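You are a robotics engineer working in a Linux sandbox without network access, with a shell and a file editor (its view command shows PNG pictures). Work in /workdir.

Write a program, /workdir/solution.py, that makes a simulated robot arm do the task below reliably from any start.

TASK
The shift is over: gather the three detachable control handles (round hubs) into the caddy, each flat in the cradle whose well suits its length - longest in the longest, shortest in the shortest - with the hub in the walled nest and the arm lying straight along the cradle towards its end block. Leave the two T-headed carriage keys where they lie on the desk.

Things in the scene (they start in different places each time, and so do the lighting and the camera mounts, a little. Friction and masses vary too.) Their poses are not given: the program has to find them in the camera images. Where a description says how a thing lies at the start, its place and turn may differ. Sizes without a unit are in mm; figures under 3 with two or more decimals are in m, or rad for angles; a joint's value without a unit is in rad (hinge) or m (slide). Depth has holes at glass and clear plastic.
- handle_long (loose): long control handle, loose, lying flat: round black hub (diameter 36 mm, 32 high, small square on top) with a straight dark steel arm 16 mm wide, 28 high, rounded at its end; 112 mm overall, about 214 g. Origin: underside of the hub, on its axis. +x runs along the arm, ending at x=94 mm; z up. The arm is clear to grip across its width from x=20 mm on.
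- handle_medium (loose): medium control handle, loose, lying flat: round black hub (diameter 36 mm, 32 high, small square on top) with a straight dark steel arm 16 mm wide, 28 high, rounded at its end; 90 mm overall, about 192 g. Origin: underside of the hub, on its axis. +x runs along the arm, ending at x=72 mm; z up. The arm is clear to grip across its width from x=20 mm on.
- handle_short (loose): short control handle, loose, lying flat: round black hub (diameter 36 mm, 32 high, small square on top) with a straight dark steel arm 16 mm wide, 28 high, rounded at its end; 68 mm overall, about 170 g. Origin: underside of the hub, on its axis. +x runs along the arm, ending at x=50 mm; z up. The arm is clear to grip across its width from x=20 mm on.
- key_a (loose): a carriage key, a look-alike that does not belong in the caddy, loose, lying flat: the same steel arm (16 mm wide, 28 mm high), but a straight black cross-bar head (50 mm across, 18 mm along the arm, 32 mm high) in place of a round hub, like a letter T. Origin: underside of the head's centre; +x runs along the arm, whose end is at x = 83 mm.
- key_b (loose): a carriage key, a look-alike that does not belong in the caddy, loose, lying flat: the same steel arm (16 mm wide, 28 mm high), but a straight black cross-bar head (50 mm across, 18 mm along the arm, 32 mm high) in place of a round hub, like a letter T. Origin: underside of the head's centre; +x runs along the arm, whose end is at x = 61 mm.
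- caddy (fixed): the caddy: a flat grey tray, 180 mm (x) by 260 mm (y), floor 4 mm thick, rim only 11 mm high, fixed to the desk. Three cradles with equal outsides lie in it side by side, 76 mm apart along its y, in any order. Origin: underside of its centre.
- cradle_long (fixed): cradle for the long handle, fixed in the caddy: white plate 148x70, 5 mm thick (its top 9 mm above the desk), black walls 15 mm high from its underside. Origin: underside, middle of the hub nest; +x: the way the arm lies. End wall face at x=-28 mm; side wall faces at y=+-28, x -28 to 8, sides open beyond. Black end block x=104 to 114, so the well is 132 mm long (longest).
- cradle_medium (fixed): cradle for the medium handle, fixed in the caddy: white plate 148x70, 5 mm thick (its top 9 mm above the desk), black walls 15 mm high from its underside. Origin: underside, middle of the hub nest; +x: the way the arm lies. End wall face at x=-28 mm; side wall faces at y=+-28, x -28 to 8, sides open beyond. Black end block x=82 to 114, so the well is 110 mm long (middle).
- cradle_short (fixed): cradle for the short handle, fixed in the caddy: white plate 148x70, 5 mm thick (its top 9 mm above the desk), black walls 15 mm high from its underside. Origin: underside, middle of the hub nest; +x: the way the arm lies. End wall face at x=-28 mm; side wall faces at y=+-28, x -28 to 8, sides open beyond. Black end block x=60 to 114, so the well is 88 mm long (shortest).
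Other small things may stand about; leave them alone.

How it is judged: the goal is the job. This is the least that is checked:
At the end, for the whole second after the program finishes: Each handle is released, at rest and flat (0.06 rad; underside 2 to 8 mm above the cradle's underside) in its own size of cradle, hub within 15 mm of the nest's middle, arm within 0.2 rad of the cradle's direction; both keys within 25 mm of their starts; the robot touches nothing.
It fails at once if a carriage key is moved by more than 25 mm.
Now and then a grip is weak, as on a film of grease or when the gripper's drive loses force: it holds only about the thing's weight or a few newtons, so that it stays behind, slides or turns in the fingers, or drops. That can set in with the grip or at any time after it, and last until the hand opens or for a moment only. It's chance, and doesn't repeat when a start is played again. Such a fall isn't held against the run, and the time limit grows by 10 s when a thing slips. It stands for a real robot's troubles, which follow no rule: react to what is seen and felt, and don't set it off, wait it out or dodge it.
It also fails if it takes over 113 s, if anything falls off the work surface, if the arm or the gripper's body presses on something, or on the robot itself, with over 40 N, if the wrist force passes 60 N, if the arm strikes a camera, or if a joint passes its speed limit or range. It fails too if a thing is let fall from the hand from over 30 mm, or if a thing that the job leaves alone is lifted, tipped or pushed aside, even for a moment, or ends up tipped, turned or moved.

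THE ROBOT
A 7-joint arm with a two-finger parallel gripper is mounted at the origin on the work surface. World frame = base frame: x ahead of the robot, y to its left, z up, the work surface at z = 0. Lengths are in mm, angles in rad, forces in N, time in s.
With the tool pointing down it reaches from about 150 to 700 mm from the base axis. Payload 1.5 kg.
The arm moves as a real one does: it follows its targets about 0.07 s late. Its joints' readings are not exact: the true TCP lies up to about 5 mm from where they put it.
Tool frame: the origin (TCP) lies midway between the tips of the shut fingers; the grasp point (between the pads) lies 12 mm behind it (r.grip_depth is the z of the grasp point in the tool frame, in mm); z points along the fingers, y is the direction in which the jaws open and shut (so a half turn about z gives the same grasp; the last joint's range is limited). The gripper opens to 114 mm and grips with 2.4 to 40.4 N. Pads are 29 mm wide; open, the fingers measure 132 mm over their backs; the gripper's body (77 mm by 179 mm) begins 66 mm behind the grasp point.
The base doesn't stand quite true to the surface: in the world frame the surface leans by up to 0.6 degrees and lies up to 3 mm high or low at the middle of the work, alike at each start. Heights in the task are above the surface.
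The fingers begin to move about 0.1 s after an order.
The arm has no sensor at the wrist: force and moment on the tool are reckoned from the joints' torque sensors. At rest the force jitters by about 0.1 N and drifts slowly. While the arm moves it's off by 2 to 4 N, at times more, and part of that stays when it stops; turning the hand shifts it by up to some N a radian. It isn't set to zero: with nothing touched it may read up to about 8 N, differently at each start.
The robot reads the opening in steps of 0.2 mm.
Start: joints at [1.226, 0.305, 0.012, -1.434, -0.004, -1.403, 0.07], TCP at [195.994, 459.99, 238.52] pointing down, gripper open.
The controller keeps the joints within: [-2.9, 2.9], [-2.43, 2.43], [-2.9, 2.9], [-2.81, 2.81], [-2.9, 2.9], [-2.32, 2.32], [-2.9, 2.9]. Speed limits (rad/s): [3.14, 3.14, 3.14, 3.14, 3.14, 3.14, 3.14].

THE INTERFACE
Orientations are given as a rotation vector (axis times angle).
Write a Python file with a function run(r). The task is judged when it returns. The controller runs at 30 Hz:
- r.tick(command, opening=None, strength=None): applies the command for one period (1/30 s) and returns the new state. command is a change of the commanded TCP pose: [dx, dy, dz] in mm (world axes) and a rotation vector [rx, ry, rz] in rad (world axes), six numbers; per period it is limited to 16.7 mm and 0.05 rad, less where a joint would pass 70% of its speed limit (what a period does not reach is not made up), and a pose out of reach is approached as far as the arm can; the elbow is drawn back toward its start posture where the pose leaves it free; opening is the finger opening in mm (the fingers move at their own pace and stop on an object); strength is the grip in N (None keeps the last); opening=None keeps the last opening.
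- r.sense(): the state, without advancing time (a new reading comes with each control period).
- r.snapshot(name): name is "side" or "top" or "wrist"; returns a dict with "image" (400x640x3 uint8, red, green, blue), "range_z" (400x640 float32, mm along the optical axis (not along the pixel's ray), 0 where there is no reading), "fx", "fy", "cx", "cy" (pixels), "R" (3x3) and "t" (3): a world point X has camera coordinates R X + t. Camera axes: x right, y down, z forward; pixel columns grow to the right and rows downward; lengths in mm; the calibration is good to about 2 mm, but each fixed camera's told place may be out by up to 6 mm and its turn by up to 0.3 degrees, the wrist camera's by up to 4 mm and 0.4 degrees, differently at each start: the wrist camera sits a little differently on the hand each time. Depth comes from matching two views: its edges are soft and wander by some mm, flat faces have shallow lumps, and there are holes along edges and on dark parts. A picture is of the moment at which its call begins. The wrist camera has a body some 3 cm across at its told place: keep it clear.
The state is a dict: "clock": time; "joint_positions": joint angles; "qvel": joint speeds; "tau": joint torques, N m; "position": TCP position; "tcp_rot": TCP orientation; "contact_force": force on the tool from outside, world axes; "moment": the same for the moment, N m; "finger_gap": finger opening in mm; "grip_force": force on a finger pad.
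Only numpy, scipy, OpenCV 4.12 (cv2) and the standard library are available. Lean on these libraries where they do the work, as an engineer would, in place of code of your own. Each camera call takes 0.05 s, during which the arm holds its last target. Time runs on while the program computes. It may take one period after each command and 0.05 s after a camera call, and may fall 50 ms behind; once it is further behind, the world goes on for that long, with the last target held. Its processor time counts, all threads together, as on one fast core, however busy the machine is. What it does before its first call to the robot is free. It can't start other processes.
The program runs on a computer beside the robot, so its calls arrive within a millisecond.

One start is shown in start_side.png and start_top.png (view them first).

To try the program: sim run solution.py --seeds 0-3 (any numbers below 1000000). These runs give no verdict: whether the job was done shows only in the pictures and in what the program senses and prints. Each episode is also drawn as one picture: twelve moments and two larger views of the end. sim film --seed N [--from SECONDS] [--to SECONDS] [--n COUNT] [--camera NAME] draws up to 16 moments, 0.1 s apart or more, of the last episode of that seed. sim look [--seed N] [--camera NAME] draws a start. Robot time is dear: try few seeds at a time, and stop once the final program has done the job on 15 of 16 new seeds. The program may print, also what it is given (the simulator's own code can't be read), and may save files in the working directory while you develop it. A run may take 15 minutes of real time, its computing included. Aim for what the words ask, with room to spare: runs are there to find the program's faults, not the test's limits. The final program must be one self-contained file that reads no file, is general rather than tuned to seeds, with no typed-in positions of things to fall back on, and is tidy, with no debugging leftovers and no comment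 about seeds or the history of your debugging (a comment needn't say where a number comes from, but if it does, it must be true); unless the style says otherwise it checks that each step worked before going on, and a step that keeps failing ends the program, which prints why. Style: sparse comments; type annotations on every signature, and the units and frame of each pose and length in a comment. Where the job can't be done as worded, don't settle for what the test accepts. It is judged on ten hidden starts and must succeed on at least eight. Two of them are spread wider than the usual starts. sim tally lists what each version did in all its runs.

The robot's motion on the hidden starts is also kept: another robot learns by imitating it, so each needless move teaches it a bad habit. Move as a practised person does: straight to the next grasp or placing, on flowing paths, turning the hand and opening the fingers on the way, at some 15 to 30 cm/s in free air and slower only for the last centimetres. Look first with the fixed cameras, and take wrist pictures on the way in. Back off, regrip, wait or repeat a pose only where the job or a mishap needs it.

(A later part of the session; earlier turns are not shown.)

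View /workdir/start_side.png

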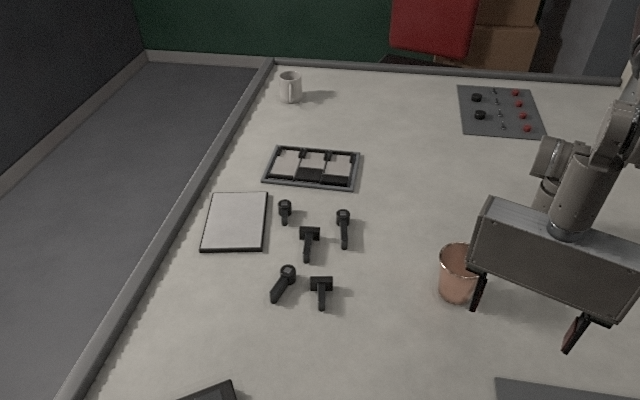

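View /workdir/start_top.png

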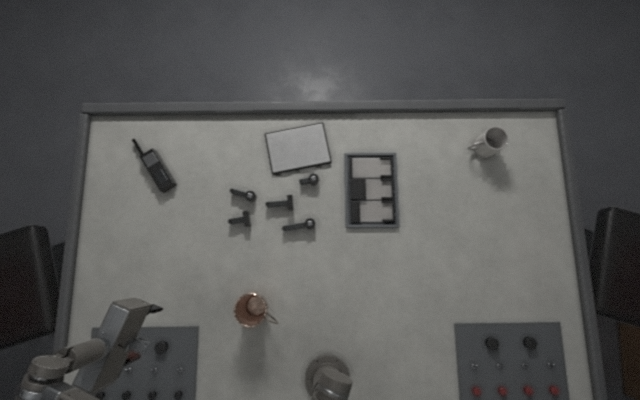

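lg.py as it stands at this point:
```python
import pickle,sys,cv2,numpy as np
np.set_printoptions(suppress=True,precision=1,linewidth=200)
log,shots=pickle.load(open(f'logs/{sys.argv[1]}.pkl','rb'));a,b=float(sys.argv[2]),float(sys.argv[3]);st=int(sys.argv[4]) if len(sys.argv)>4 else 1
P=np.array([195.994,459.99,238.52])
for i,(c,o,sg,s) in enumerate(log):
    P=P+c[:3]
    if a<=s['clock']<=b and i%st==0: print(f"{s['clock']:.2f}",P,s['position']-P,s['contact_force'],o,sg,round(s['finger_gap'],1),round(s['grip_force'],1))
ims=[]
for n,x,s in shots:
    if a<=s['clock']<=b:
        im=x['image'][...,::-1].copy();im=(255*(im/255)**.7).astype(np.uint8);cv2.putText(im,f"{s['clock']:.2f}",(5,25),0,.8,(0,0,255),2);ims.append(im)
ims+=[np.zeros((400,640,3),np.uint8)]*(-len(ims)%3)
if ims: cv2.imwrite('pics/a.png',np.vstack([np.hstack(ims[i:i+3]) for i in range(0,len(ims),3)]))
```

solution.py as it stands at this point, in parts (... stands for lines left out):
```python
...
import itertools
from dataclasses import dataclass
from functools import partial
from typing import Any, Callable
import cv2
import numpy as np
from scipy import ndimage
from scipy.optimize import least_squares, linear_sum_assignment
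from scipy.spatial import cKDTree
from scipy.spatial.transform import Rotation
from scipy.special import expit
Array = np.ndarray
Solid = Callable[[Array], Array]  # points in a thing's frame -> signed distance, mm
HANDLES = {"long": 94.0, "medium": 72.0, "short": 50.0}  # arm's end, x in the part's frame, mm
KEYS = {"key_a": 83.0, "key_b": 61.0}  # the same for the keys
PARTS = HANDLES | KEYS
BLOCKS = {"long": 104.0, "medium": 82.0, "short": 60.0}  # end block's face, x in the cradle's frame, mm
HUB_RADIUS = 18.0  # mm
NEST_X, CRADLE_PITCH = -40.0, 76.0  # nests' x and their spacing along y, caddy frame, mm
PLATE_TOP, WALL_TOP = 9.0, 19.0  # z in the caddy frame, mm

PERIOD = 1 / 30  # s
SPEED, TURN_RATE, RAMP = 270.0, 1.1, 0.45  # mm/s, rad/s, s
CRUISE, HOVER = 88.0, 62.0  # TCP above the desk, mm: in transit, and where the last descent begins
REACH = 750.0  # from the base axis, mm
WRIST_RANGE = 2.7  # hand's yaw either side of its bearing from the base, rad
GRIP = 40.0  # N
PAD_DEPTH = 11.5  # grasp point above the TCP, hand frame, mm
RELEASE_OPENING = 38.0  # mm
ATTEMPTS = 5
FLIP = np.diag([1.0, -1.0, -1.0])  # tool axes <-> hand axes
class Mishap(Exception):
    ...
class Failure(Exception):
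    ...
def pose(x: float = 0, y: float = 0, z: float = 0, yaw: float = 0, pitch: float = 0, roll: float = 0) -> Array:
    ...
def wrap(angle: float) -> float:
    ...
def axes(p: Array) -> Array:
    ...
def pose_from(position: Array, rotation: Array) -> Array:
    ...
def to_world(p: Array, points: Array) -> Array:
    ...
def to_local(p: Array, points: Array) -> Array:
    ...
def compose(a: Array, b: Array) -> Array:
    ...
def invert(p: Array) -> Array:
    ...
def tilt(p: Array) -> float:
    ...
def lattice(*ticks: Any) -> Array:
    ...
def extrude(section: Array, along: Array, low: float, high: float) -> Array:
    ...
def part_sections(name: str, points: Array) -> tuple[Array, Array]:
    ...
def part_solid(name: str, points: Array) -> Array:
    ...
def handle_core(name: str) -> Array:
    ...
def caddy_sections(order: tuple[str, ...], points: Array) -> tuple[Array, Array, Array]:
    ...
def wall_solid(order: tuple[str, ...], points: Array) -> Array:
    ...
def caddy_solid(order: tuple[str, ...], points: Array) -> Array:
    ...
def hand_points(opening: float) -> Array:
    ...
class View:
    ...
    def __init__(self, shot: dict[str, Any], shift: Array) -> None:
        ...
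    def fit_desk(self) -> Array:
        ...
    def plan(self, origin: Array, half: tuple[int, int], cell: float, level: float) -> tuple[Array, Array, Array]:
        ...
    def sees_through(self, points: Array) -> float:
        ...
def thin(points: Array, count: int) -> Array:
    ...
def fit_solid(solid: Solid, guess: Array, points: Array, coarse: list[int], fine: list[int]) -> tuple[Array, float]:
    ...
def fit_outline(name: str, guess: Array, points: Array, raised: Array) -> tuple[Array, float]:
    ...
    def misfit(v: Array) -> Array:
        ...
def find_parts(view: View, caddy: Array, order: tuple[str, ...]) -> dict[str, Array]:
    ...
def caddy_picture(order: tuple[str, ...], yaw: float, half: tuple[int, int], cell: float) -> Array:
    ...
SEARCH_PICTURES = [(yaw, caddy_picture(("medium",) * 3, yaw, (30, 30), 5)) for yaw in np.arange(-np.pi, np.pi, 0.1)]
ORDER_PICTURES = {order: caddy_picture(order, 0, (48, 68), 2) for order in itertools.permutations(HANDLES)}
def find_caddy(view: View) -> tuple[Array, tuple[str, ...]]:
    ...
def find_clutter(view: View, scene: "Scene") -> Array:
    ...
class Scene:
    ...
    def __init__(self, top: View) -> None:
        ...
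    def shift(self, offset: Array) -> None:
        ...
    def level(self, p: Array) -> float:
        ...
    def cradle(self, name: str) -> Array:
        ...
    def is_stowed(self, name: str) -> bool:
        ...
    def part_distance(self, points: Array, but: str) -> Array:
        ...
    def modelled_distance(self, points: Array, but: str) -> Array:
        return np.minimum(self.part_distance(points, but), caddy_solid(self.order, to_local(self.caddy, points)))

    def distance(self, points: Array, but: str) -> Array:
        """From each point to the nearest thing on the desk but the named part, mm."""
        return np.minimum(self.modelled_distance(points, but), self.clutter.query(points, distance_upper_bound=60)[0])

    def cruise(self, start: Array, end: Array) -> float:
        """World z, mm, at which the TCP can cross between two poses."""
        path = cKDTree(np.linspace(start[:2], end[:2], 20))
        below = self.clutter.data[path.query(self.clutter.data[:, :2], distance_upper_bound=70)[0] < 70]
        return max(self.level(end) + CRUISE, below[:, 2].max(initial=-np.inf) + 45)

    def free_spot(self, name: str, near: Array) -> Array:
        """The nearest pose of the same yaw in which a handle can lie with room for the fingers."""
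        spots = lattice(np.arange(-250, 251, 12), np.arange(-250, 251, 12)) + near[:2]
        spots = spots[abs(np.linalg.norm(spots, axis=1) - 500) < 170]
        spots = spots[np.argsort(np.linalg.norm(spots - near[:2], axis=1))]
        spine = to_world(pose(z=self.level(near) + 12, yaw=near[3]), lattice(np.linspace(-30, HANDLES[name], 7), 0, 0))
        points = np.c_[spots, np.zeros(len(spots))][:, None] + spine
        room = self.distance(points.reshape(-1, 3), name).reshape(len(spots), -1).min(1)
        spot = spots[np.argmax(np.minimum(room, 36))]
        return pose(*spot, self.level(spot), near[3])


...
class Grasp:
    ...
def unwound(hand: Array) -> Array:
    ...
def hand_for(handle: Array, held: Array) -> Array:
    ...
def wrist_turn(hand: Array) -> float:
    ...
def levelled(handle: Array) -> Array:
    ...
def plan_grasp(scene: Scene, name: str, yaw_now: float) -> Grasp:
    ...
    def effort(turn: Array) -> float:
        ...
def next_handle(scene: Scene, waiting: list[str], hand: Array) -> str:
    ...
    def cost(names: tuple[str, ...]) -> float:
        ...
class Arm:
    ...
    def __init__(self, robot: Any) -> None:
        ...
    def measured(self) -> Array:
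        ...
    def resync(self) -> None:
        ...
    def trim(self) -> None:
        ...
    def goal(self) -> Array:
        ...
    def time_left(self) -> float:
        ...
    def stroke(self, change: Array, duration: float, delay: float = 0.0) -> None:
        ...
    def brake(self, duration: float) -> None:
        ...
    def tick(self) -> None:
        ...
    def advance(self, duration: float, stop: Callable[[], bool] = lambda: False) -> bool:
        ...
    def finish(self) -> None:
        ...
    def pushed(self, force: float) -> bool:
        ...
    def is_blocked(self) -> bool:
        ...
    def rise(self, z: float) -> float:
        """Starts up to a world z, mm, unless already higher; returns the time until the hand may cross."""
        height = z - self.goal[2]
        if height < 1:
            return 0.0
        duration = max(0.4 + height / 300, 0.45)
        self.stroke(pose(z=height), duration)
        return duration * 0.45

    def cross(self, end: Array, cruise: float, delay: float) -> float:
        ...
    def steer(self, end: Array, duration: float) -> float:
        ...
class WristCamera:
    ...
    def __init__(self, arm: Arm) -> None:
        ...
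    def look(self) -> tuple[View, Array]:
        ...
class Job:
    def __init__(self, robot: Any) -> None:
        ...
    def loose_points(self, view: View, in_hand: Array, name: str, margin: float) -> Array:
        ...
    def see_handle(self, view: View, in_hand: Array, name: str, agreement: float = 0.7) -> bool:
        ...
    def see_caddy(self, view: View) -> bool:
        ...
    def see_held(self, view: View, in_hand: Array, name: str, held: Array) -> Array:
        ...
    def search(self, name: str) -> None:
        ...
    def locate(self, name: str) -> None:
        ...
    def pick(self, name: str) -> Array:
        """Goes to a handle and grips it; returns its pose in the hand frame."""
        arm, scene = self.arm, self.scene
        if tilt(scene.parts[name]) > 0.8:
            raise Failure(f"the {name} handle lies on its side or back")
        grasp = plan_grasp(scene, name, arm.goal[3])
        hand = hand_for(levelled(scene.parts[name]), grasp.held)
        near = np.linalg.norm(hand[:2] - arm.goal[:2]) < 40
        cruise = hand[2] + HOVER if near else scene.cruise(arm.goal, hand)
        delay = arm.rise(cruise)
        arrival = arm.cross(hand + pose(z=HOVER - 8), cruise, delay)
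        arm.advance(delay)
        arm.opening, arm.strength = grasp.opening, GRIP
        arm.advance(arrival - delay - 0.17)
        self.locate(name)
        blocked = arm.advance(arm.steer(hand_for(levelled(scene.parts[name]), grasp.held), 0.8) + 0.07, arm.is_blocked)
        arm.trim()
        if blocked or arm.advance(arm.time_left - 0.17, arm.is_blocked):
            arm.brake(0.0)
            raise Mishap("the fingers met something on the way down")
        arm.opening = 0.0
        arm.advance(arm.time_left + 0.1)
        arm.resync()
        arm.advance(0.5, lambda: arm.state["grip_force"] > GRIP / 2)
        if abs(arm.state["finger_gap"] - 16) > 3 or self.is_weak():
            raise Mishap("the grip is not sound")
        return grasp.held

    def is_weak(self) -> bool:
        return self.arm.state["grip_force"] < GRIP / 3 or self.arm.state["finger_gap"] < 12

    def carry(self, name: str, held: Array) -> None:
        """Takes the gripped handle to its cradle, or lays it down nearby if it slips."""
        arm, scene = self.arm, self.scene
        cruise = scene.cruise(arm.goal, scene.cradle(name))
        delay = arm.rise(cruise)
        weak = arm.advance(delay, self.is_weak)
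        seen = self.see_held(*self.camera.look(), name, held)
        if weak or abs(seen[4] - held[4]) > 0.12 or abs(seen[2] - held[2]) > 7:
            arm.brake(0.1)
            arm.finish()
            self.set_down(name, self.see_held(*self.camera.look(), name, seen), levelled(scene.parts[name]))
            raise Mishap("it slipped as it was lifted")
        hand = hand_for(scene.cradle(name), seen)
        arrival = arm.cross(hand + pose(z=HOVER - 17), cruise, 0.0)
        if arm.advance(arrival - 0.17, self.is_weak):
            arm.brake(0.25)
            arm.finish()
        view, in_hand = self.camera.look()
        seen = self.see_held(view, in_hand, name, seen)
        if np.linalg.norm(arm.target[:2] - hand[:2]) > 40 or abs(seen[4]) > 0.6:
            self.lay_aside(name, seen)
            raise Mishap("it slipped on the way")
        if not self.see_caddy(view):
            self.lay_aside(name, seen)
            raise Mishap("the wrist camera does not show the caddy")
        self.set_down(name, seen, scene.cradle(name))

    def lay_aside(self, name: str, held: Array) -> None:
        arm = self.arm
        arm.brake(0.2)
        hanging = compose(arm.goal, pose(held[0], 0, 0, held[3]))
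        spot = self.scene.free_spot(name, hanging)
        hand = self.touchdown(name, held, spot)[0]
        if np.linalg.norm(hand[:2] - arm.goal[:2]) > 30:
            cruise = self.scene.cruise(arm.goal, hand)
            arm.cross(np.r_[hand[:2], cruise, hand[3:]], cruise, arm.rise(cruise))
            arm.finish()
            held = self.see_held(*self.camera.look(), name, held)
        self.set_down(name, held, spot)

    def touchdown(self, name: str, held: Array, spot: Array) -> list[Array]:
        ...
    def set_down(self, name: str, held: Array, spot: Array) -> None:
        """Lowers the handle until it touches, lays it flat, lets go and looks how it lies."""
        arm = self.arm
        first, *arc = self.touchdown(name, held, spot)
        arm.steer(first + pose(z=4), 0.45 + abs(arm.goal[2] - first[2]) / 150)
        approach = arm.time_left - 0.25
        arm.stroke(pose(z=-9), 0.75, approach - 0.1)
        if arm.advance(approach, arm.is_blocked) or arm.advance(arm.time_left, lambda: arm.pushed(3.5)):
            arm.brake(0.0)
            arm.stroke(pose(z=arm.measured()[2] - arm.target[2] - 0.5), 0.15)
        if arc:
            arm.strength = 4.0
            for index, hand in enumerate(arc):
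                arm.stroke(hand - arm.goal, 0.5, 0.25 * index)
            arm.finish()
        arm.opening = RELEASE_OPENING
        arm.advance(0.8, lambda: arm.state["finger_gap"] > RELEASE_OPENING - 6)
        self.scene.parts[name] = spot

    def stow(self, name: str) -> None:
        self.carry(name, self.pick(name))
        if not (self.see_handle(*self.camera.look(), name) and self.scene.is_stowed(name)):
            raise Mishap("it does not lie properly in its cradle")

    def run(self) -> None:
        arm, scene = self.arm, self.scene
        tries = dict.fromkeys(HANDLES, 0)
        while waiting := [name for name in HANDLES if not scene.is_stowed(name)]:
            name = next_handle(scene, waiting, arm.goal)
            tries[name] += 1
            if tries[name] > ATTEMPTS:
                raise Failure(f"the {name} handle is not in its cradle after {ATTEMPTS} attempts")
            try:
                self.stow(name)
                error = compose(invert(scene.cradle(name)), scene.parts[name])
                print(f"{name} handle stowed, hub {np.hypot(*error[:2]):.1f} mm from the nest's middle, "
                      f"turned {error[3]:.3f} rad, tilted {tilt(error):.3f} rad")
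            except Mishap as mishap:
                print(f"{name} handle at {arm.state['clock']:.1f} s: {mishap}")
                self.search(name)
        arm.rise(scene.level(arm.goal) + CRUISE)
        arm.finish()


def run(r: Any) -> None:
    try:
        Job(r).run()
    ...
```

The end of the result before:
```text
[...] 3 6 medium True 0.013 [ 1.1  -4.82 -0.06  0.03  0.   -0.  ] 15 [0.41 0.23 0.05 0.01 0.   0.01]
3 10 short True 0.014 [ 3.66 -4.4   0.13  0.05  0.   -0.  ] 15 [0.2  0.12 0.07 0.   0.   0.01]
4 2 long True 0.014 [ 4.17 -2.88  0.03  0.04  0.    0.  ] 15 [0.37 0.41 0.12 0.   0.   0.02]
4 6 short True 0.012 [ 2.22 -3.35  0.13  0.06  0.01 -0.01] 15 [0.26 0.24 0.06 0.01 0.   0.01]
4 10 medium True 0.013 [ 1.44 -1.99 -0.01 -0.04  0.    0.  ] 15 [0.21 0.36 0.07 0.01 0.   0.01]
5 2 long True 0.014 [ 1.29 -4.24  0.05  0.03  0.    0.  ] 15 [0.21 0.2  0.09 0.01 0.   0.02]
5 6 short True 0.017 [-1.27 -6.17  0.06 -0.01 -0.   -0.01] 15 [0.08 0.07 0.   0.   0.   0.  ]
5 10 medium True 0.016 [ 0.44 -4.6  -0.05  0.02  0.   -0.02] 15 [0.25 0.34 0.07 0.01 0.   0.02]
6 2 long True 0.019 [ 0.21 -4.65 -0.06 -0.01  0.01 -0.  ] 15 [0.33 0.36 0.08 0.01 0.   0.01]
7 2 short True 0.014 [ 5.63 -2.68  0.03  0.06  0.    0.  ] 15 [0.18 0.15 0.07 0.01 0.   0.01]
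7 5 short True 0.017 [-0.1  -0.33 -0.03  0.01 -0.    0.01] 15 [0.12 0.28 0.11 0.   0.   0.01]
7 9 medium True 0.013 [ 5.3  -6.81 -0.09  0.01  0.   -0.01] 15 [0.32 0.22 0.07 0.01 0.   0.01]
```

```bash
cd /workdir; cat > inj.py <<'E'
exec(open('/workdir/dev.py').read())
import json
_P=Proxy
class Proxy(_P):
    def __init__(s,r):
        super().__init__(r);c=json.load(open('/workdir/inj.json'));g=np.random.default_rng(int.from_bytes(os.urandom(4)))
        s.k=int(g.choice(c['grip']));s.delay=g.uniform(*c['delay']);s.dur=float(g.choice(c['dur']));s.mode=str(g.choice(c['mode']));s.n=0;s.t0=None;s.closed=False
        print('INJECT',s.k,round(s.delay,2),s.dur,s.mode)
    def tick(s,c,o=None,st=None):
        x=s.r.sense();t=x['clock']
        if o==0 and not s.closed and x['grip_force']>15:
            s.closed=True;s.n+=1
            if s.n==s.k: s.t0=t+s.delay;print('at',round(s.t0,2))
        if o: s.closed=False;s.t0=None
        if s.t0 and s.t0<t<s.t0+s.dur:
            if s.mode=='weak': st=2.4
            else: o=19.
        return super().tick(c,o,st)
E
echo '{"grip":[1,2],"delay":[0.2,2.2],"dur":[0.25,99],"mode":["weak"]}' > inj.json;  sim run inj.py --seeds 6-11 | grep -v '   fit'
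```

```text
seed 6: ran (27.13 s, 0.13 s of it while the program computed)
  peaks (forces smoothed over 0.04 s; joint_speed as a share of its limit): {'wrist_N': 7.15, 'joint_speed': 0.27}
  printed:
    INJECT 2 0.82 0.25 weak
    short handle stowed, hub 1.1 mm from the nest's middle, turned -0.002 rad, tilted 0.011 rad
    at 12.2
    medium handle at 14.0 s: it slipped on the way
    medium handle stowed, hub 1.3 mm from the nest's middle, turned -0.003 rad, tilted 0.011 rad
    long handle stowed, hub 0.7 mm from the nest's middle, turned -0.002 rad, tilted 0.009 rad
    All three handles lie in their cradles.
    /workdir/logs/8.pkl 25.8333
seed 7: ran (28.58 s, 0.13 s of it while the program computed)
  peaks (forces smoothed over 0.04 s; joint_speed as a share of its limit): {'wrist_N': 9.19, 'joint_speed': 0.23}
  printed:
    INJECT 2 0.93 99.0 weak
    long handle stowed, hub 1.0 mm from the nest's middle, turned -0.002 rad, tilted 0.018 rad
    at 11.08
    short handle at 14.8 s: it slipped on the way
    medium handle stowed, hub 0.7 mm from the nest's middle, turned 0.002 rad, tilted 0.009 rad
    short handle stowed, hub 0.3 mm from the nest's middle, turned -0.021 rad, tilted 0.013 rad
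    All three handles lie in their cradles.
    /workdir/logs/9.pkl 27.2833
seed 8: ran (27.69 s, 0.14 s of it while the program computed)
  peaks (forces smoothed over 0.04 s; joint_speed as a share of its limit): {'wrist_N': 11.25, 'joint_speed': 0.52}
  printed:
    INJECT 2 1.31 99.0 weak
    short handle stowed, hub 1.4 mm from the nest's middle, turned -0.013 rad, tilted 0.008 rad
    at 10.3
    medium handle at 14.2 s: it slipped on the way
    medium handle stowed, hub 0.8 mm from the nest's middle, turned -0.003 rad, tilted 0.008 rad
    long handle stowed, hub 0.5 mm from the nest's middle, turned -0.005 rad, tilted 0.009 rad
    All three handles lie in their cradles.
    /workdir/logs/10.pkl 26.3917
seed 9: ran (33.36 s, 0.14 s of it while the program computed)
  peaks (forces smoothed over 0.04 s; joint_speed as a share of its limit): {'wrist_N': 14.27, 'joint_speed': 0.48}
  printed:
    INJECT 2 1.82 0.25 weak
    short handle stowed, hub 3.1 mm from the nest's middle, turned -0.026 rad, tilted 0.009 rad
    at 12.67
    medium handle at 16.0 s: it slipped on the way
    long handle at 20.9 s: it slipped as it was lifted
    long handle stowed, hub 0.3 mm from the nest's middle, turned -0.003 rad, tilted 0.004 rad
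    medium handle stowed, hub 0.9 mm from the nest's middle, turned -0.007 rad, tilted 0.006 rad
    All three handles lie in their cradles.
    /workdir/logs/11.pkl 32.0583
seed 10: ran (27.26 s, 0.12 s of it while the program computed)
  peaks (forces smoothed over 0.04 s; joint_speed as a share of its limit): {'wrist_N': 9.35, 'joint_speed': 0.31}
  printed:
    INJECT 1 0.47 99.0 weak
    at 3.31
    short handle at 5.9 s: it slipped on the way
    short handle stowed, hub 0.1 mm from the nest's middle, turned -0.002 rad, tilted 0.014 rad
    long handle stowed, hub 0.3 mm from the nest's middle, turned 0.002 rad, tilted 0.005 rad
    medium handle stowed, hub 0.7 mm from the nest's middle, turned 0.007 rad, tilted 0.004 rad
    All three handles lie in their cradles.
    /workdir/logs/13.pkl 25.9583
seed 11: ran (20.07 s, 0.14 s of it while the program computed)
  peaks (forces smoothed over 0.04 s; joint_speed as a share of its limit): {'wrist_N': 7.43, 'joint_speed': 0.26}
  printed:
    INJECT 1 1.67 0.25 weak
    at 4.83
    medium handle stowed, hub 1.0 mm from the nest's middle, turned 0.004 rad, tilted 0.016 rad
    long handle stowed, hub 0.1 mm from the nest's middle, turned -0.001 rad, tilted 0.013 rad
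    short handle stowed, hub 0.4 mm from the nest's middle, turned -0.005 rad, tilted 0.011 rad
    All three handles lie in their cradles.
    /workdir/logs/12.pkl 18.775
seed 6 drawn, picture: /workdir/pics/film_27_6.png
seed 7 drawn, picture: /workdir/pics/film_27_7.png
seed 8 drawn, picture: /workdir/pics/film_27_8.png
seed 9 drawn, picture: /workdir/pics/film_27_9.png
seed 10 drawn, picture: /workdir/pics/film_27_10.png
seed 11 drawn, picture: /workdir/pics/film_27_11.png
6 run
```

```bash
cd /workdir; python3 lg.py 11 12.5 21.5 3 | cut -c1-110; sim film --seed 9 --from 12.4 --to 16.4 --n 16 --camera wrist;  sim film --seed 8 --from 10.2 --to 14.4 --n 16 --camera side
```

View /workdir/pics/a.png

```text
12.57 [ 460.2 -117.8   95.1] [-2.8 18.   0.3] [-1.4  0.6 -3. ] 0.0 40.0 15.8 40.0
12.68 [ 459.2 -144.8   95.1] [-2.5 18.3  0.5] [-1.   1.2 -3.8] 0.0 40.0 15.8 40.0
12.78 [ 458.3 -170.4   95.1] [-2.5 17.1  0.5] [-2.5  0.7 -4.6] 0.0 2.4 16.0 2.4
12.88 [ 457.8 -186.2   95.1] [-1.9  8.2  0.4] [-0.7 -0.5 -2.9] 0.0 2.4 16.0 2.4
12.97 [ 457.6 -189.8   95.1] [-2.7 -0.3  0.5] [-2.3 -0.  -4.3] 0.0 40.0 15.8 40.0
13.12 [ 457.  -188.7   95. ] [-0.7 -1.5  0.3] [-1.2  0.  -4.8] 0.0 40.0 15.8 40.0
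13.22 [ 453.3 -182.    95. ] [ 3.8 -6.5 -0.2] [-1.4 -3.1 -5.3] 0.0 40.0 15.8 40.0
13.32 [ 445.6 -168.2   94.8] [  5.7 -10.9  -1.2] [-2.   0.6 -4.1] 0.0 40.0 15.8 40.0
13.43 [ 436.  -151.2   94.5] [  6.9 -12.1  -1.2] [-0.5  0.4 -4.3] 0.0 40.0 15.8 40.0
13.53 [ 428.3 -137.4   94.3] [ 5.  -8.2 -0.9] [-1.8  0.4 -4.4] 0.0 40.0 15.8 40.0
13.62 [ 424.5 -130.7   94.2] [ 2.  -0.3 -1. ] [-2.   2.9 -5.3] 0.0 40.0 15.8 40.0
13.72 [ 423.9 -129.6   94.2] [ 0.3  1.1 -0.4] [-1.1 -0.9 -5.5] 0.0 40.0 15.8 40.0
13.82 [ 423.9 -129.6   94.2] [ 0.2  0.8 -0.3] [-1.1 -1.  -4.9] 0.0 40.0 15.8 40.0
13.93 [ 423.9 -129.6   94.2] [ 0.2  0.7 -0.2] [-0.9 -0.8 -5.4] 0.0 40.0 15.8 40.0
14.07 [ 423.9 -129.6   94. ] [0.1 0.3 0.1] [-1.  -0.6 -5.2] 0.0 40.0 15.8 40.0
14.18 [ 423.9 -129.5   91.5] [ 0.2 -0.1  2.1] [-0.9  0.4 -5.3] 0.0 40.0 15.8 40.0
14.28 [ 423.9 -129.5   84.5] [ 0.6 -0.6  7. ] [-0.   0.6 -4.3] 0.0 40.0 15.8 40.0
14.38 [ 423.9 -129.5   73.2] [ 0.9 -0.8  9.9] [-0.  -0.2 -3.8] 0.0 40.0 15.8 40.0
14.47 [ 423.9 -129.5   60.7] [ 0.3 -0.5  9.9] [-1.3 -0.1 -4.9] 0.0 40.0 15.8 40.0
14.57 [ 423.9 -129.5   50.6] [ 0.  -0.4  7.8] [-0.9  1.8 -4.4] 0.0 40.0 15.8 40.0
14.68 [ 423.9 -129.5   44.2] [-0.2 -0.5  4.8] [-1.4 -0.1 -4. ] 0.0 40.0 15.8 40.0
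14.78 [ 423.9 -129.5   41. ] [-0.3 -1.1  2.6] [-2.1  1.2 -4.1] 0.0 40.0 15.8 40.0
14.88 [ 423.9 -129.5   38.5] [-0.1 -1.   2. ] [-2.5  1.8 -3.2] 0.0 40.0 15.8 40.0
14.97 [ 423.9 -129.5   36.4] [ 0.3 -0.7  2.5] [-2.7  1.6  3.7] 0.0 40.0 15.8 40.0
15.07 [ 423.8 -129.    37.6] [ 1.4 -0.6 -0.3] [-2.   1.5 -2.3] 0.0 4.0 16.0 4.0
15.18 [ 423.5 -126.7   35.5] [ 1.7 -2.7  1.5] [-0.6  1.4 -0.9] 0.0 4.0 16.0 4.0
15.28 [ 422.9 -123.1   32. ] [ 1.7 -4.2  2.6] [-0.   0.  -3.2] 0.0 4.0 16.0 4.0
15.38 [ 422.3 -120.1   28.5] [ 0.8 -3.1  2.6] [-1.6  0.  -2. ] 0.0 4.0 16.0 4.0
15.47 [ 421.9 -117.6   24.1] [ 0.6 -2.5  3.1] [-0.7 -1.5 -2.6] 0.0 4.0 16.0 4.0
15.57 [ 421.5 -115.1   19.5] [ 0.5 -2.   3. ] [ 0.2  0.6 -2.5] 0.0 4.0 16.0 4.0
15.68 [ 421.3 -114.    17.3] [ 0.  -0.7  1.2] [-0.1  0.7 -2.7] 0.0 4.0 16.0 4.0
15.78 [ 421.3 -113.9   17.1] [-0.1  0.  -0. ] [-0.9  1.9 -1.4] 38.0 4.0 16.0 4.0
15.88 [ 421.3 -113.9   17.1] [-0.1  0.1 -0.1] [-0.4  2.3 -1.2] 38.0 4.0 17.3 0.0
15.97 [ 421.3 -113.9   17.1] [-0.   0.2 -0.1] [-0.4  2.2 -1. ] 38.0 4.0 26.4 0.0
16.07 [ 421.3 -113.9   17.1] [ 0.   0.3 -0.1] [-1.3  1.2 -1. ] 38.0 4.0 35.9 0.0
16.18 [ 421.3 -113.9   18.8] [ 0.   0.4 -1.8] [-1.3  1.5 -1.4] 38.0 4.0 37.8 0.0
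16.27 [ 421.3 -113.9   28.6] [ -3.2   1.2 -10.3] [-2.5  0.9 -2.9] 38.0 4.0 38.0 0.0
16.38 [ 421.3 -113.9   46.6] [ -5.7   2.  -16.2] [-0.4  0.3 -3.5] 38.0 4.0 38.0 0.0
16.48 [ 421.3 -113.9   64.6] [ -2.6   2.  -15.4] [-0.6  1.8 -2.9] 38.0 4.0 38.0 0.0
16.57 [ 421.3 -113.9   74.5] [-1.6  1.8 -9.1] [-1.8 -0.6 -2.9] 38.0 4.0 38.0 0.0
16.68 [ 421.3 -113.9   76.1] [-1.1  1.6 -3.3] [-2.   1.2 -0.9] 38.0 4.0 38.0 0.0
16.82 [ 421.3 -113.9   77.1] [-1.2  1.1 -2.6] [-1.8  0.5 -1.9] 38.0 4.0 38.0 0.0
16.93 [ 421.3 -113.9   82.3] [-1.2  0.7 -5.1] [-1.   0.6 -1.7] 38.0 4.0 38.0 0.0
17.02 [ 421.6 -112.9   89.2] [-0.9 -0.6 -5.3] [-1.2 -0.7 -3. ] 42 40.0 38.0 0.0
17.12 [ 423.8 -106.4   92.9] [-1.8 -5.7 -2.2] [-0.4 -0.9 -1.6] 42 40.0 41.4 0.0
17.23 [428.8 -91.4  93.3] [ -3.7 -11.8   0.2] [-2.3 -1.4 -2.3] 42 40.0 41.9 0.0
17.32 [436.3 -69.1  93.3] [ -6.  -16.8   2. ] [-2.4 -0.5 -2.4] 42 40.0 42.1 0.0
17.43 [444.8 -43.7  93.3] [ -7.  -18.2   2.8] [-1.5 -0.5 -0.4] 42 40.0 42.1 0.0
17.52 [453.3 -18.1  93.3] [ -6.7 -17.7   3.1] [-1.8 -0.6 -1.4] 42 40.0 42.1 0.0
17.62 [461.8   7.3  93.3] [ -6.6 -17.5   3.2] [-1.3 -0.8 -1.5] 42 40.0 42.1 0.0
17.73 [469.2  29.6  92.8] [ -5.5 -14.5   3.7] [-1.4  0.1 -0.8] 42 40.0 42.1 0.0
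17.82 [474.2  44.6  89.8] [-1.9 -5.9  5.4] [-1.4  1.3 -3.1] 42 40.0 42.1 0.0
17.98 [476.3  51.   83.9] [-1.2 -0.1  6.8] [-1.4 -0.9  0.1] 42 40.0 42.1 0.0
18.07 [475.4  51.5  75.2] [2.1 0.9 9.5] [-0.7 -1.2 -1.5] 42 40.0 42.1 0.0
18.18 [474.2  50.9  63.4] [ 3.5  2.  11. ] [-2.   0.5  0.3] 42 40.0 42.1 0.0
18.27 [474.1  50.9  49.7] [ 0.3  0.2 10.9] [-1.1 -1.  -1. ] 42 40.0 42.1 0.0
18.38 [474.1  50.9  35.9] [ 1.2 -1.1 10.8] [-1.9 -2.5 -1.4] 42 40.0 42.1 0.0
18.48 [474.1  50.9  23.9] [ 1.4 -2.   9.4] [-1.  -0.1 -4.5] 42 40.0 42.1 0.0
18.57 [474.1  50.9  16.3] [ 1.1 -2.1  5.9] [-1.1 -1.5 -2. ] 42 40.0 42.1 0.0
18.68 [474.1  50.9  13.5] [ 0.5 -1.2  2.2] [-1.8 -1.7 -3.5] 0.0 40.0 42.1 0.0
18.77 [474.1  50.9  13.3] [ 0.4 -0.6  0.5] [-1.7 -0.5 -1.7] 0.0 40.0 35.0 0.0
18.88 [474.1  50.9  13.3] [ 0.4 -0.1  0.3] [-1.9 -1.1 -1.1] 0.0 40.0 24.3 0.0
18.98 [474.1  50.9  13.3] [-0.  -0.   0.2] [-1.7 -1.7 -0.2] 0.0 40.0 15.8 40.0
19.07 [474.1  50.9  15. ] [-0.   0.  -1.5] [-1.7 -2.   0.4] 0.0 40.0 15.8 40.0
19.18 [474.1  50.9  25.3] [ -1.2  -0.2 -10.7] [ 0.9 -0.7 -4.5] 0.0 40.0 16.0 9.5
19.32 [474.1  50.9  34.2] [-4.1 -0.5 -7.5] [-1.9 -0.4 -2.9] 0.0 40.0 16.0 4.2
19.48 [473.9  50.8  34.2] [ 1.   0.8 -0.7] [-1.5 -1.9 -0.1] 0.0 40.0 1.5 0.0
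19.57 [473.1  50.3  33.5] [-0.1  0.8  0.3] [-2.  -2.  -2.2] 0.0 40.0 0.5 0.0
19.68 [472.7  50.1  32. ] [1.7 0.6 1.8] [-2.4 -0.8 -1.8] 0.0 40.0 0.5 0.0
19.77 [472.7  50.1  30. ] [2.8 0.3 3. ] [-1.3 -1.6 -2.2] 0.0 40.0 0.5 0.0
19.88 [472.7  50.1  27.7] [ 1.6 -0.4  4.1] [-1.  -2.4 -2.4] 0.0 40.0 0.5 0.0
19.98 [472.7  50.1  25.3] [ 1.4 -0.5  5.8] [-3.2 -1.1  7.4] 0.0 40.0 0.5 4.9
20.07 [472.7  50.1  29.6] [ 1.4 -0.5  1.4] [-4.  -1.4 11.3] 0.0 4.0 0.5 7.1
20.18 [472.7  50.1  28.9] [ 1.4 -0.6  2.1] [-1.9 -0.9  4.9] 0.0 4.0 0.5 4.1
20.27 [472.7  50.2  27.4] [ 1.4 -0.7  3.6] [-2.1 -1.   5.4] 0.0 4.0 0.5 4.3
20.38 [472.8  50.2  26.4] [ 1.3 -0.7  4.6] [-3.5 -1.   7. ] 0.0 4.0 0.5 5.2
20.48 [472.8  50.2  26.3] [ 1.3 -0.7  4.8] [-4.5 -1.4  8.7] 0.0 4.0 0.5 6.0
20.57 [472.8  50.2  26.3] [ 1.3 -0.7  4.8] [-4.7 -1.5  9.7] 38.0 4.0 0.5 6.4
20.68 [472.8  50.2  26.3] [ 4.3 -2.4  4.9] [-0.3 -0.2  7. ] 38.0 4.0 7.5 4.6
20.77 [472.8  50.2  26.3] [ 6.1 -3.2  5. ] [ 0.9 -3.1  6.5] 38.0 4.0 18.3 4.6
20.88 [472.8  50.2  26.3] [ 6.5 -3.   5.1] [ 1.3 -3.3  9.6] 38.0 4.0 29.5 5.3
20.98 [472.8  50.2  26.3] [ 6.6 -3.2  5.1] [ 1.5 -3.5 10.7] 38.0 4.0 36.8 6.0
21.07 [472.8  50.2  30. ] [ 6.6 -3.2  1.5] [ 1.7 -3.1  9.1] 38.0 4.0 37.8 5.5
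21.18 [472.8  50.2  42.2] [-2.  -0.9 -9.8] [-1.2 -1.6 -5.3] 38.0 4.0 38.0 0.0
21.27 [472.8  50.2  58.9] [ -4.3   0.9 -14.5] [-2.1 -1.  -2.2] 38.0 4.0 38.0 0.0
21.38 [472.8  50.2  71.1] [ -1.5   0.3 -10.6] [ 0.5 -1.4 -1.1] 38.0 4.0 38.0 0.0
21.48 [472.8  50.2  74.8] [-1.2 -0.4 -4.4] [-2.1 -1.1 -1.5] 38.0 4.0 38.0 0.0
picture: /workdir/pics/part_0_9.png
picture: /workdir/pics/part_1_8.png
```

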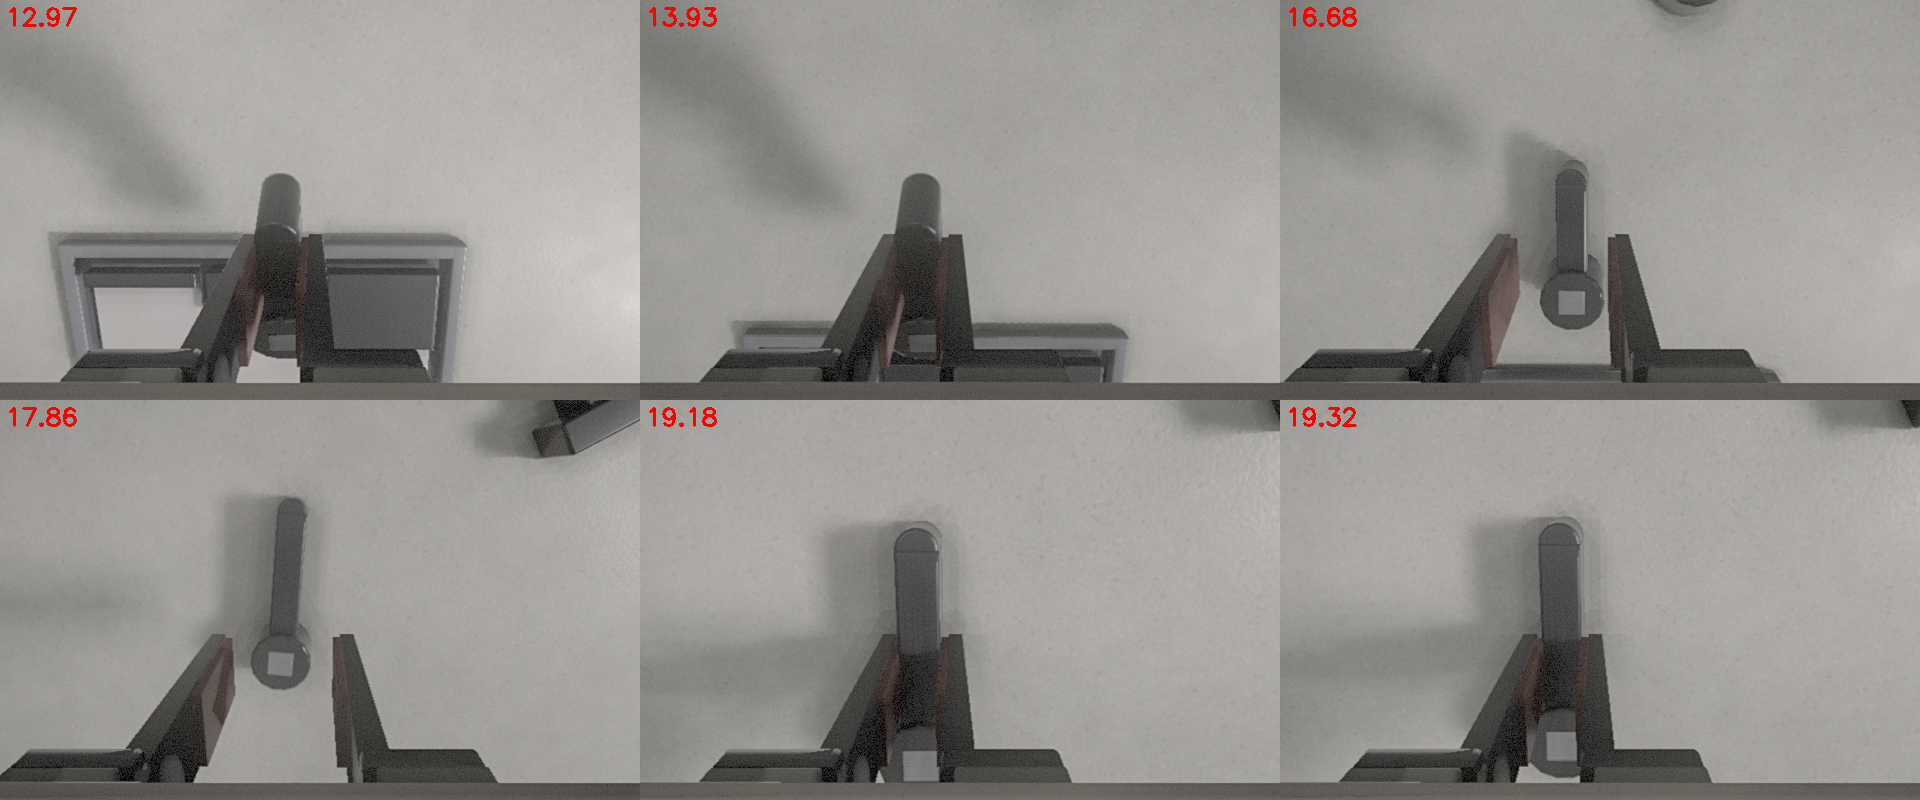

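```bash
cd /workdir; python3 - <<'E'
s=open('solution.py').read()
def rep(a,b):
    global s
    assert s.count(a)==1,(a,s.count(a));s=s.replace(a,b)
a=s.index("    def cruise(self");b=s.index("    def free_spot")
s=s[:a]+'''    def cruise(self, start: Array, end: Array, but: str) -> float:
        """World z, mm, at which the TCP can cross between two poses. Over things that are to be
        left alone it leaves room for a handle that has swung down in the fingers."""
        path = cKDTree(np.linspace(start[:2], end[:2], 30))
        tops = [self.clutter.data + [0, 0, 50], [[*end[:2], self.level(end) + CRUISE]]]
        for name, p in self.parts.items():
            if name != but:
                spine = to_world(p, lattice(np.linspace(0, PARTS[name], 5), 0, 16))
                tops.append(spine + [0, 0, 70 if name in KEYS else 48])
        tops = np.vstack(tops)
        return tops[path.query(tops[:, :2], distance_upper_bound=65)[0] < 65, 2].max()

'''+s[b:]
rep("CRUISE, HOVER = 88.0, 62.0  # TCP above the desk, mm: in transit, and where the last descent begins",
    "CRUISE, HOVER = 66.0, 60.0  # TCP above the desk, mm: at the least in transit, and where the last descent begins")
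rep("scene.cruise(arm.goal, hand)\n        delay",'scene.cruise(arm.goal, hand, "")\n        delay')
rep("scene.cruise(arm.goal, scene.cradle(name))","scene.cruise(arm.goal, scene.cradle(name), name)")
rep("self.scene.cruise(arm.goal, hand)","self.scene.cruise(arm.goal, hand, name)")
rep("duration * 0.45","duration * (0.35 + 9 / (height + 10))")
rep('''        return self.arm.state["grip_force"] < GRIP / 3 or self.arm.state["finger_gap"] < 12
''','''        """Whether the grip has lost its force; an empty hand is a mishap."""
        if self.arm.state["finger_gap"] < 12:
            raise Mishap("it is not in the fingers")
        return self.arm.state["grip_force"] < GRIP / 3

    def is_touching(self, force: float) -> bool:
        self.is_weak()
        return self.arm.pushed(force)
''')
rep("arm.advance(approach, arm.is_blocked) or arm.advance(arm.time_left, lambda: arm.pushed(3.5)):","(arm.advance(approach, partial(self.is_touching, 8))\n                or arm.advance(arm.time_left, partial(self.is_touching, 3.5))):")
a=s.index("    def stow(self");b=s.index("        arm.rise(scene.level(arm.goal) + CRUISE)")
s=s[:a]+'''    def stow(self, name: str) -> None:
        for _ in range(ATTEMPTS):
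            try:
                self.carry(name, self.pick(name))
                if self.see_handle(*self.camera.look(), name) and self.scene.is_stowed(name):
                    return
                raise Mishap("it does not lie properly in its cradle")
            except Mishap as mishap:
                print(f"{name} handle at {self.arm.state['clock']:.1f} s: {mishap}")
                self.search(name)
                if self.scene.is_stowed(name):
                    return
        raise Failure(f"the {name} handle is not in its cradle after {ATTEMPTS} attempts")

    def run(self) -> None:
        arm, scene = self.arm, self.scene
        while waiting := [name for name in HANDLES if not scene.is_stowed(name)]:
            name = next_handle(scene, waiting, arm.goal)
            self.stow(name)
            error = compose(invert(scene.cradle(name)), scene.parts[name])
            print(f"{name} handle stowed: hub {np.hypot(*error[:2]):.1f} mm from the nest's middle, "
                  f"turned {error[3]:.3f} rad, tilted {tilt(error):.3f} rad")
'''+s[b:]
open('solution.py','w').write(s)
s=open('inj.py').read()
s=s.replace("            else: o=19.","            elif t<s.t0+s.sw: st=2.4\n            else: o=17.5").replace("s.n=0;","s.n=0;s.sw=g.uniform(*c.get('sw',[0,0]));").replace("s.dur,s.mode)","s.dur,s.mode,round(s.sw,2))")
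s=s.replace("            else: o=17.5","            else: o=17.5")
open('inj.py','w').write(s)
E
echo '{"grip":[1],"delay":[0.5,1.9],"dur":[0.5],"mode":["drop"],"sw":[0.05,0.25]}' > inj.json;  sim run inj.py --seeds 12-17 | grep -v '   fit'
```

```text
seed 12: ran (23.88 s, 0.2 s of it while the program computed)
  peaks (forces smoothed over 0.04 s; joint_speed as a share of its limit): {'wrist_N': 8.18, 'joint_speed': 0.31}
  printed:
    INJECT 1 1.59 0.5 drop 0.24
    at 4.81
    long handle at 5.5 s: it is not in the fingers
    long handle stowed: hub 0.8 mm from the nest's middle, turned -0.000 rad, tilted 0.011 rad
    medium handle stowed: hub 0.6 mm from the nest's middle, turned 0.002 rad, tilted 0.010 rad
    short handle stowed: hub 0.3 mm from the nest's middle, turned -0.003 rad, tilted 0.007 rad
    All three handles lie in their cradles.
    /workdir/logs/17.pkl 22.5833
seed 13: ran (26.58 s, 0.13 s of it while the program computed)
  peaks (forces smoothed over 0.04 s; joint_speed as a share of its limit): {'wrist_N': 11.15, 'joint_speed': 0.28}
  printed:
    INJECT 1 1.85 0.5 drop 0.09
    at 5.07
    long handle at 6.3 s: it is not in the fingers
    long handle stowed: hub 0.5 mm from the nest's middle, turned -0.006 rad, tilted 0.009 rad
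    short handle stowed: hub 0.9 mm from the nest's middle, turned 0.009 rad, tilted 0.007 rad
    medium handle stowed: hub 0.6 mm from the nest's middle, turned -0.002 rad, tilted 0.004 rad
    All three handles lie in their cradles.
    /workdir/logs/16.pkl 25.2833
seed 14: ran (8.15 s, 0.23 s of it while the program computed)
  peaks (forces smoothed over 0.04 s; joint_speed as a share of its limit): {'wrist_N': 3.18, 'joint_speed': 0.28}
  printed:
    INJECT 1 0.94 0.5 drop 0.13
    at 4.01
    short handle at 5.3 s: it is not in the fingers
    Stopped: the short handle lies on its side or back.
    /workdir/logs/15.pkl 6.7167
seed 15: ran (7.06 s, 0.23 s of it while the program computed)
  peaks (forces smoothed over 0.04 s; joint_speed as a share of its limit): {'wrist_N': 3.78, 'joint_speed': 0.28}
  printed:
    INJECT 1 0.76 0.5 drop 0.08
    at 4.01
    long handle at 4.3 s: it is not seen in the hand
    Stopped: the long handle lies on its side or back.
    /workdir/logs/14.pkl 5.65
seed 16: ran (25.21 s, 0.11 s of it while the program computed)
  peaks (forces smoothed over 0.04 s; joint_speed as a share of its limit): {'wrist_N': 6.44, 'joint_speed': 0.47}
  printed:
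    INJECT 1 0.67 0.5 drop 0.11
    at 3.62
    long handle at 4.3 s: it is not in the fingers
    long handle stowed: hub 0.6 mm from the nest's middle, turned 0.003 rad, tilted 0.011 rad
    short handle stowed: hub 1.2 mm from the nest's middle, turned -0.021 rad, tilted 0.011 rad
    medium handle stowed: hub 0.3 mm from the nest's middle, turned -0.001 rad, tilted 0.018 rad
    All three handles lie in their cradles.
    /workdir/logs/18.pkl 23.9083
seed 17: ran (26.71 s, 0.12 s of it while the program computed)
  peaks (forces smoothed over 0.04 s; joint_speed as a share of its limit): {'wrist_N': 8.71, 'joint_speed': 0.34}
  printed:
    INJECT 1 1.75 0.5 drop 0.24
    at 4.76
    medium handle at 6.2 s: it is not in the fingers
    medium handle stowed: hub 0.6 mm from the nest's middle, turned -0.009 rad, tilted 0.009 rad
    long handle stowed: hub 0.7 mm from the nest's middle, turned -0.000 rad, tilted 0.010 rad
    short handle stowed: hub 1.6 mm from the nest's middle, turned -0.021 rad, tilted 0.009 rad
    All three handles lie in their cradles.
    /workdir/logs/19.pkl 25.4083
seed 12 drawn, picture: /workdir/pics/film_33_12.png
seed 13 drawn, picture: /workdir/pics/film_33_13.png
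seed 14 drawn, picture: /workdir/pics/film_33_14.png
seed 15 drawn, picture: /workdir/pics/film_33_15.png
seed 16 drawn, picture: /workdir/pics/film_33_16.png
seed 17 drawn, picture: /workdir/pics/film_33_17.png
6 run
```

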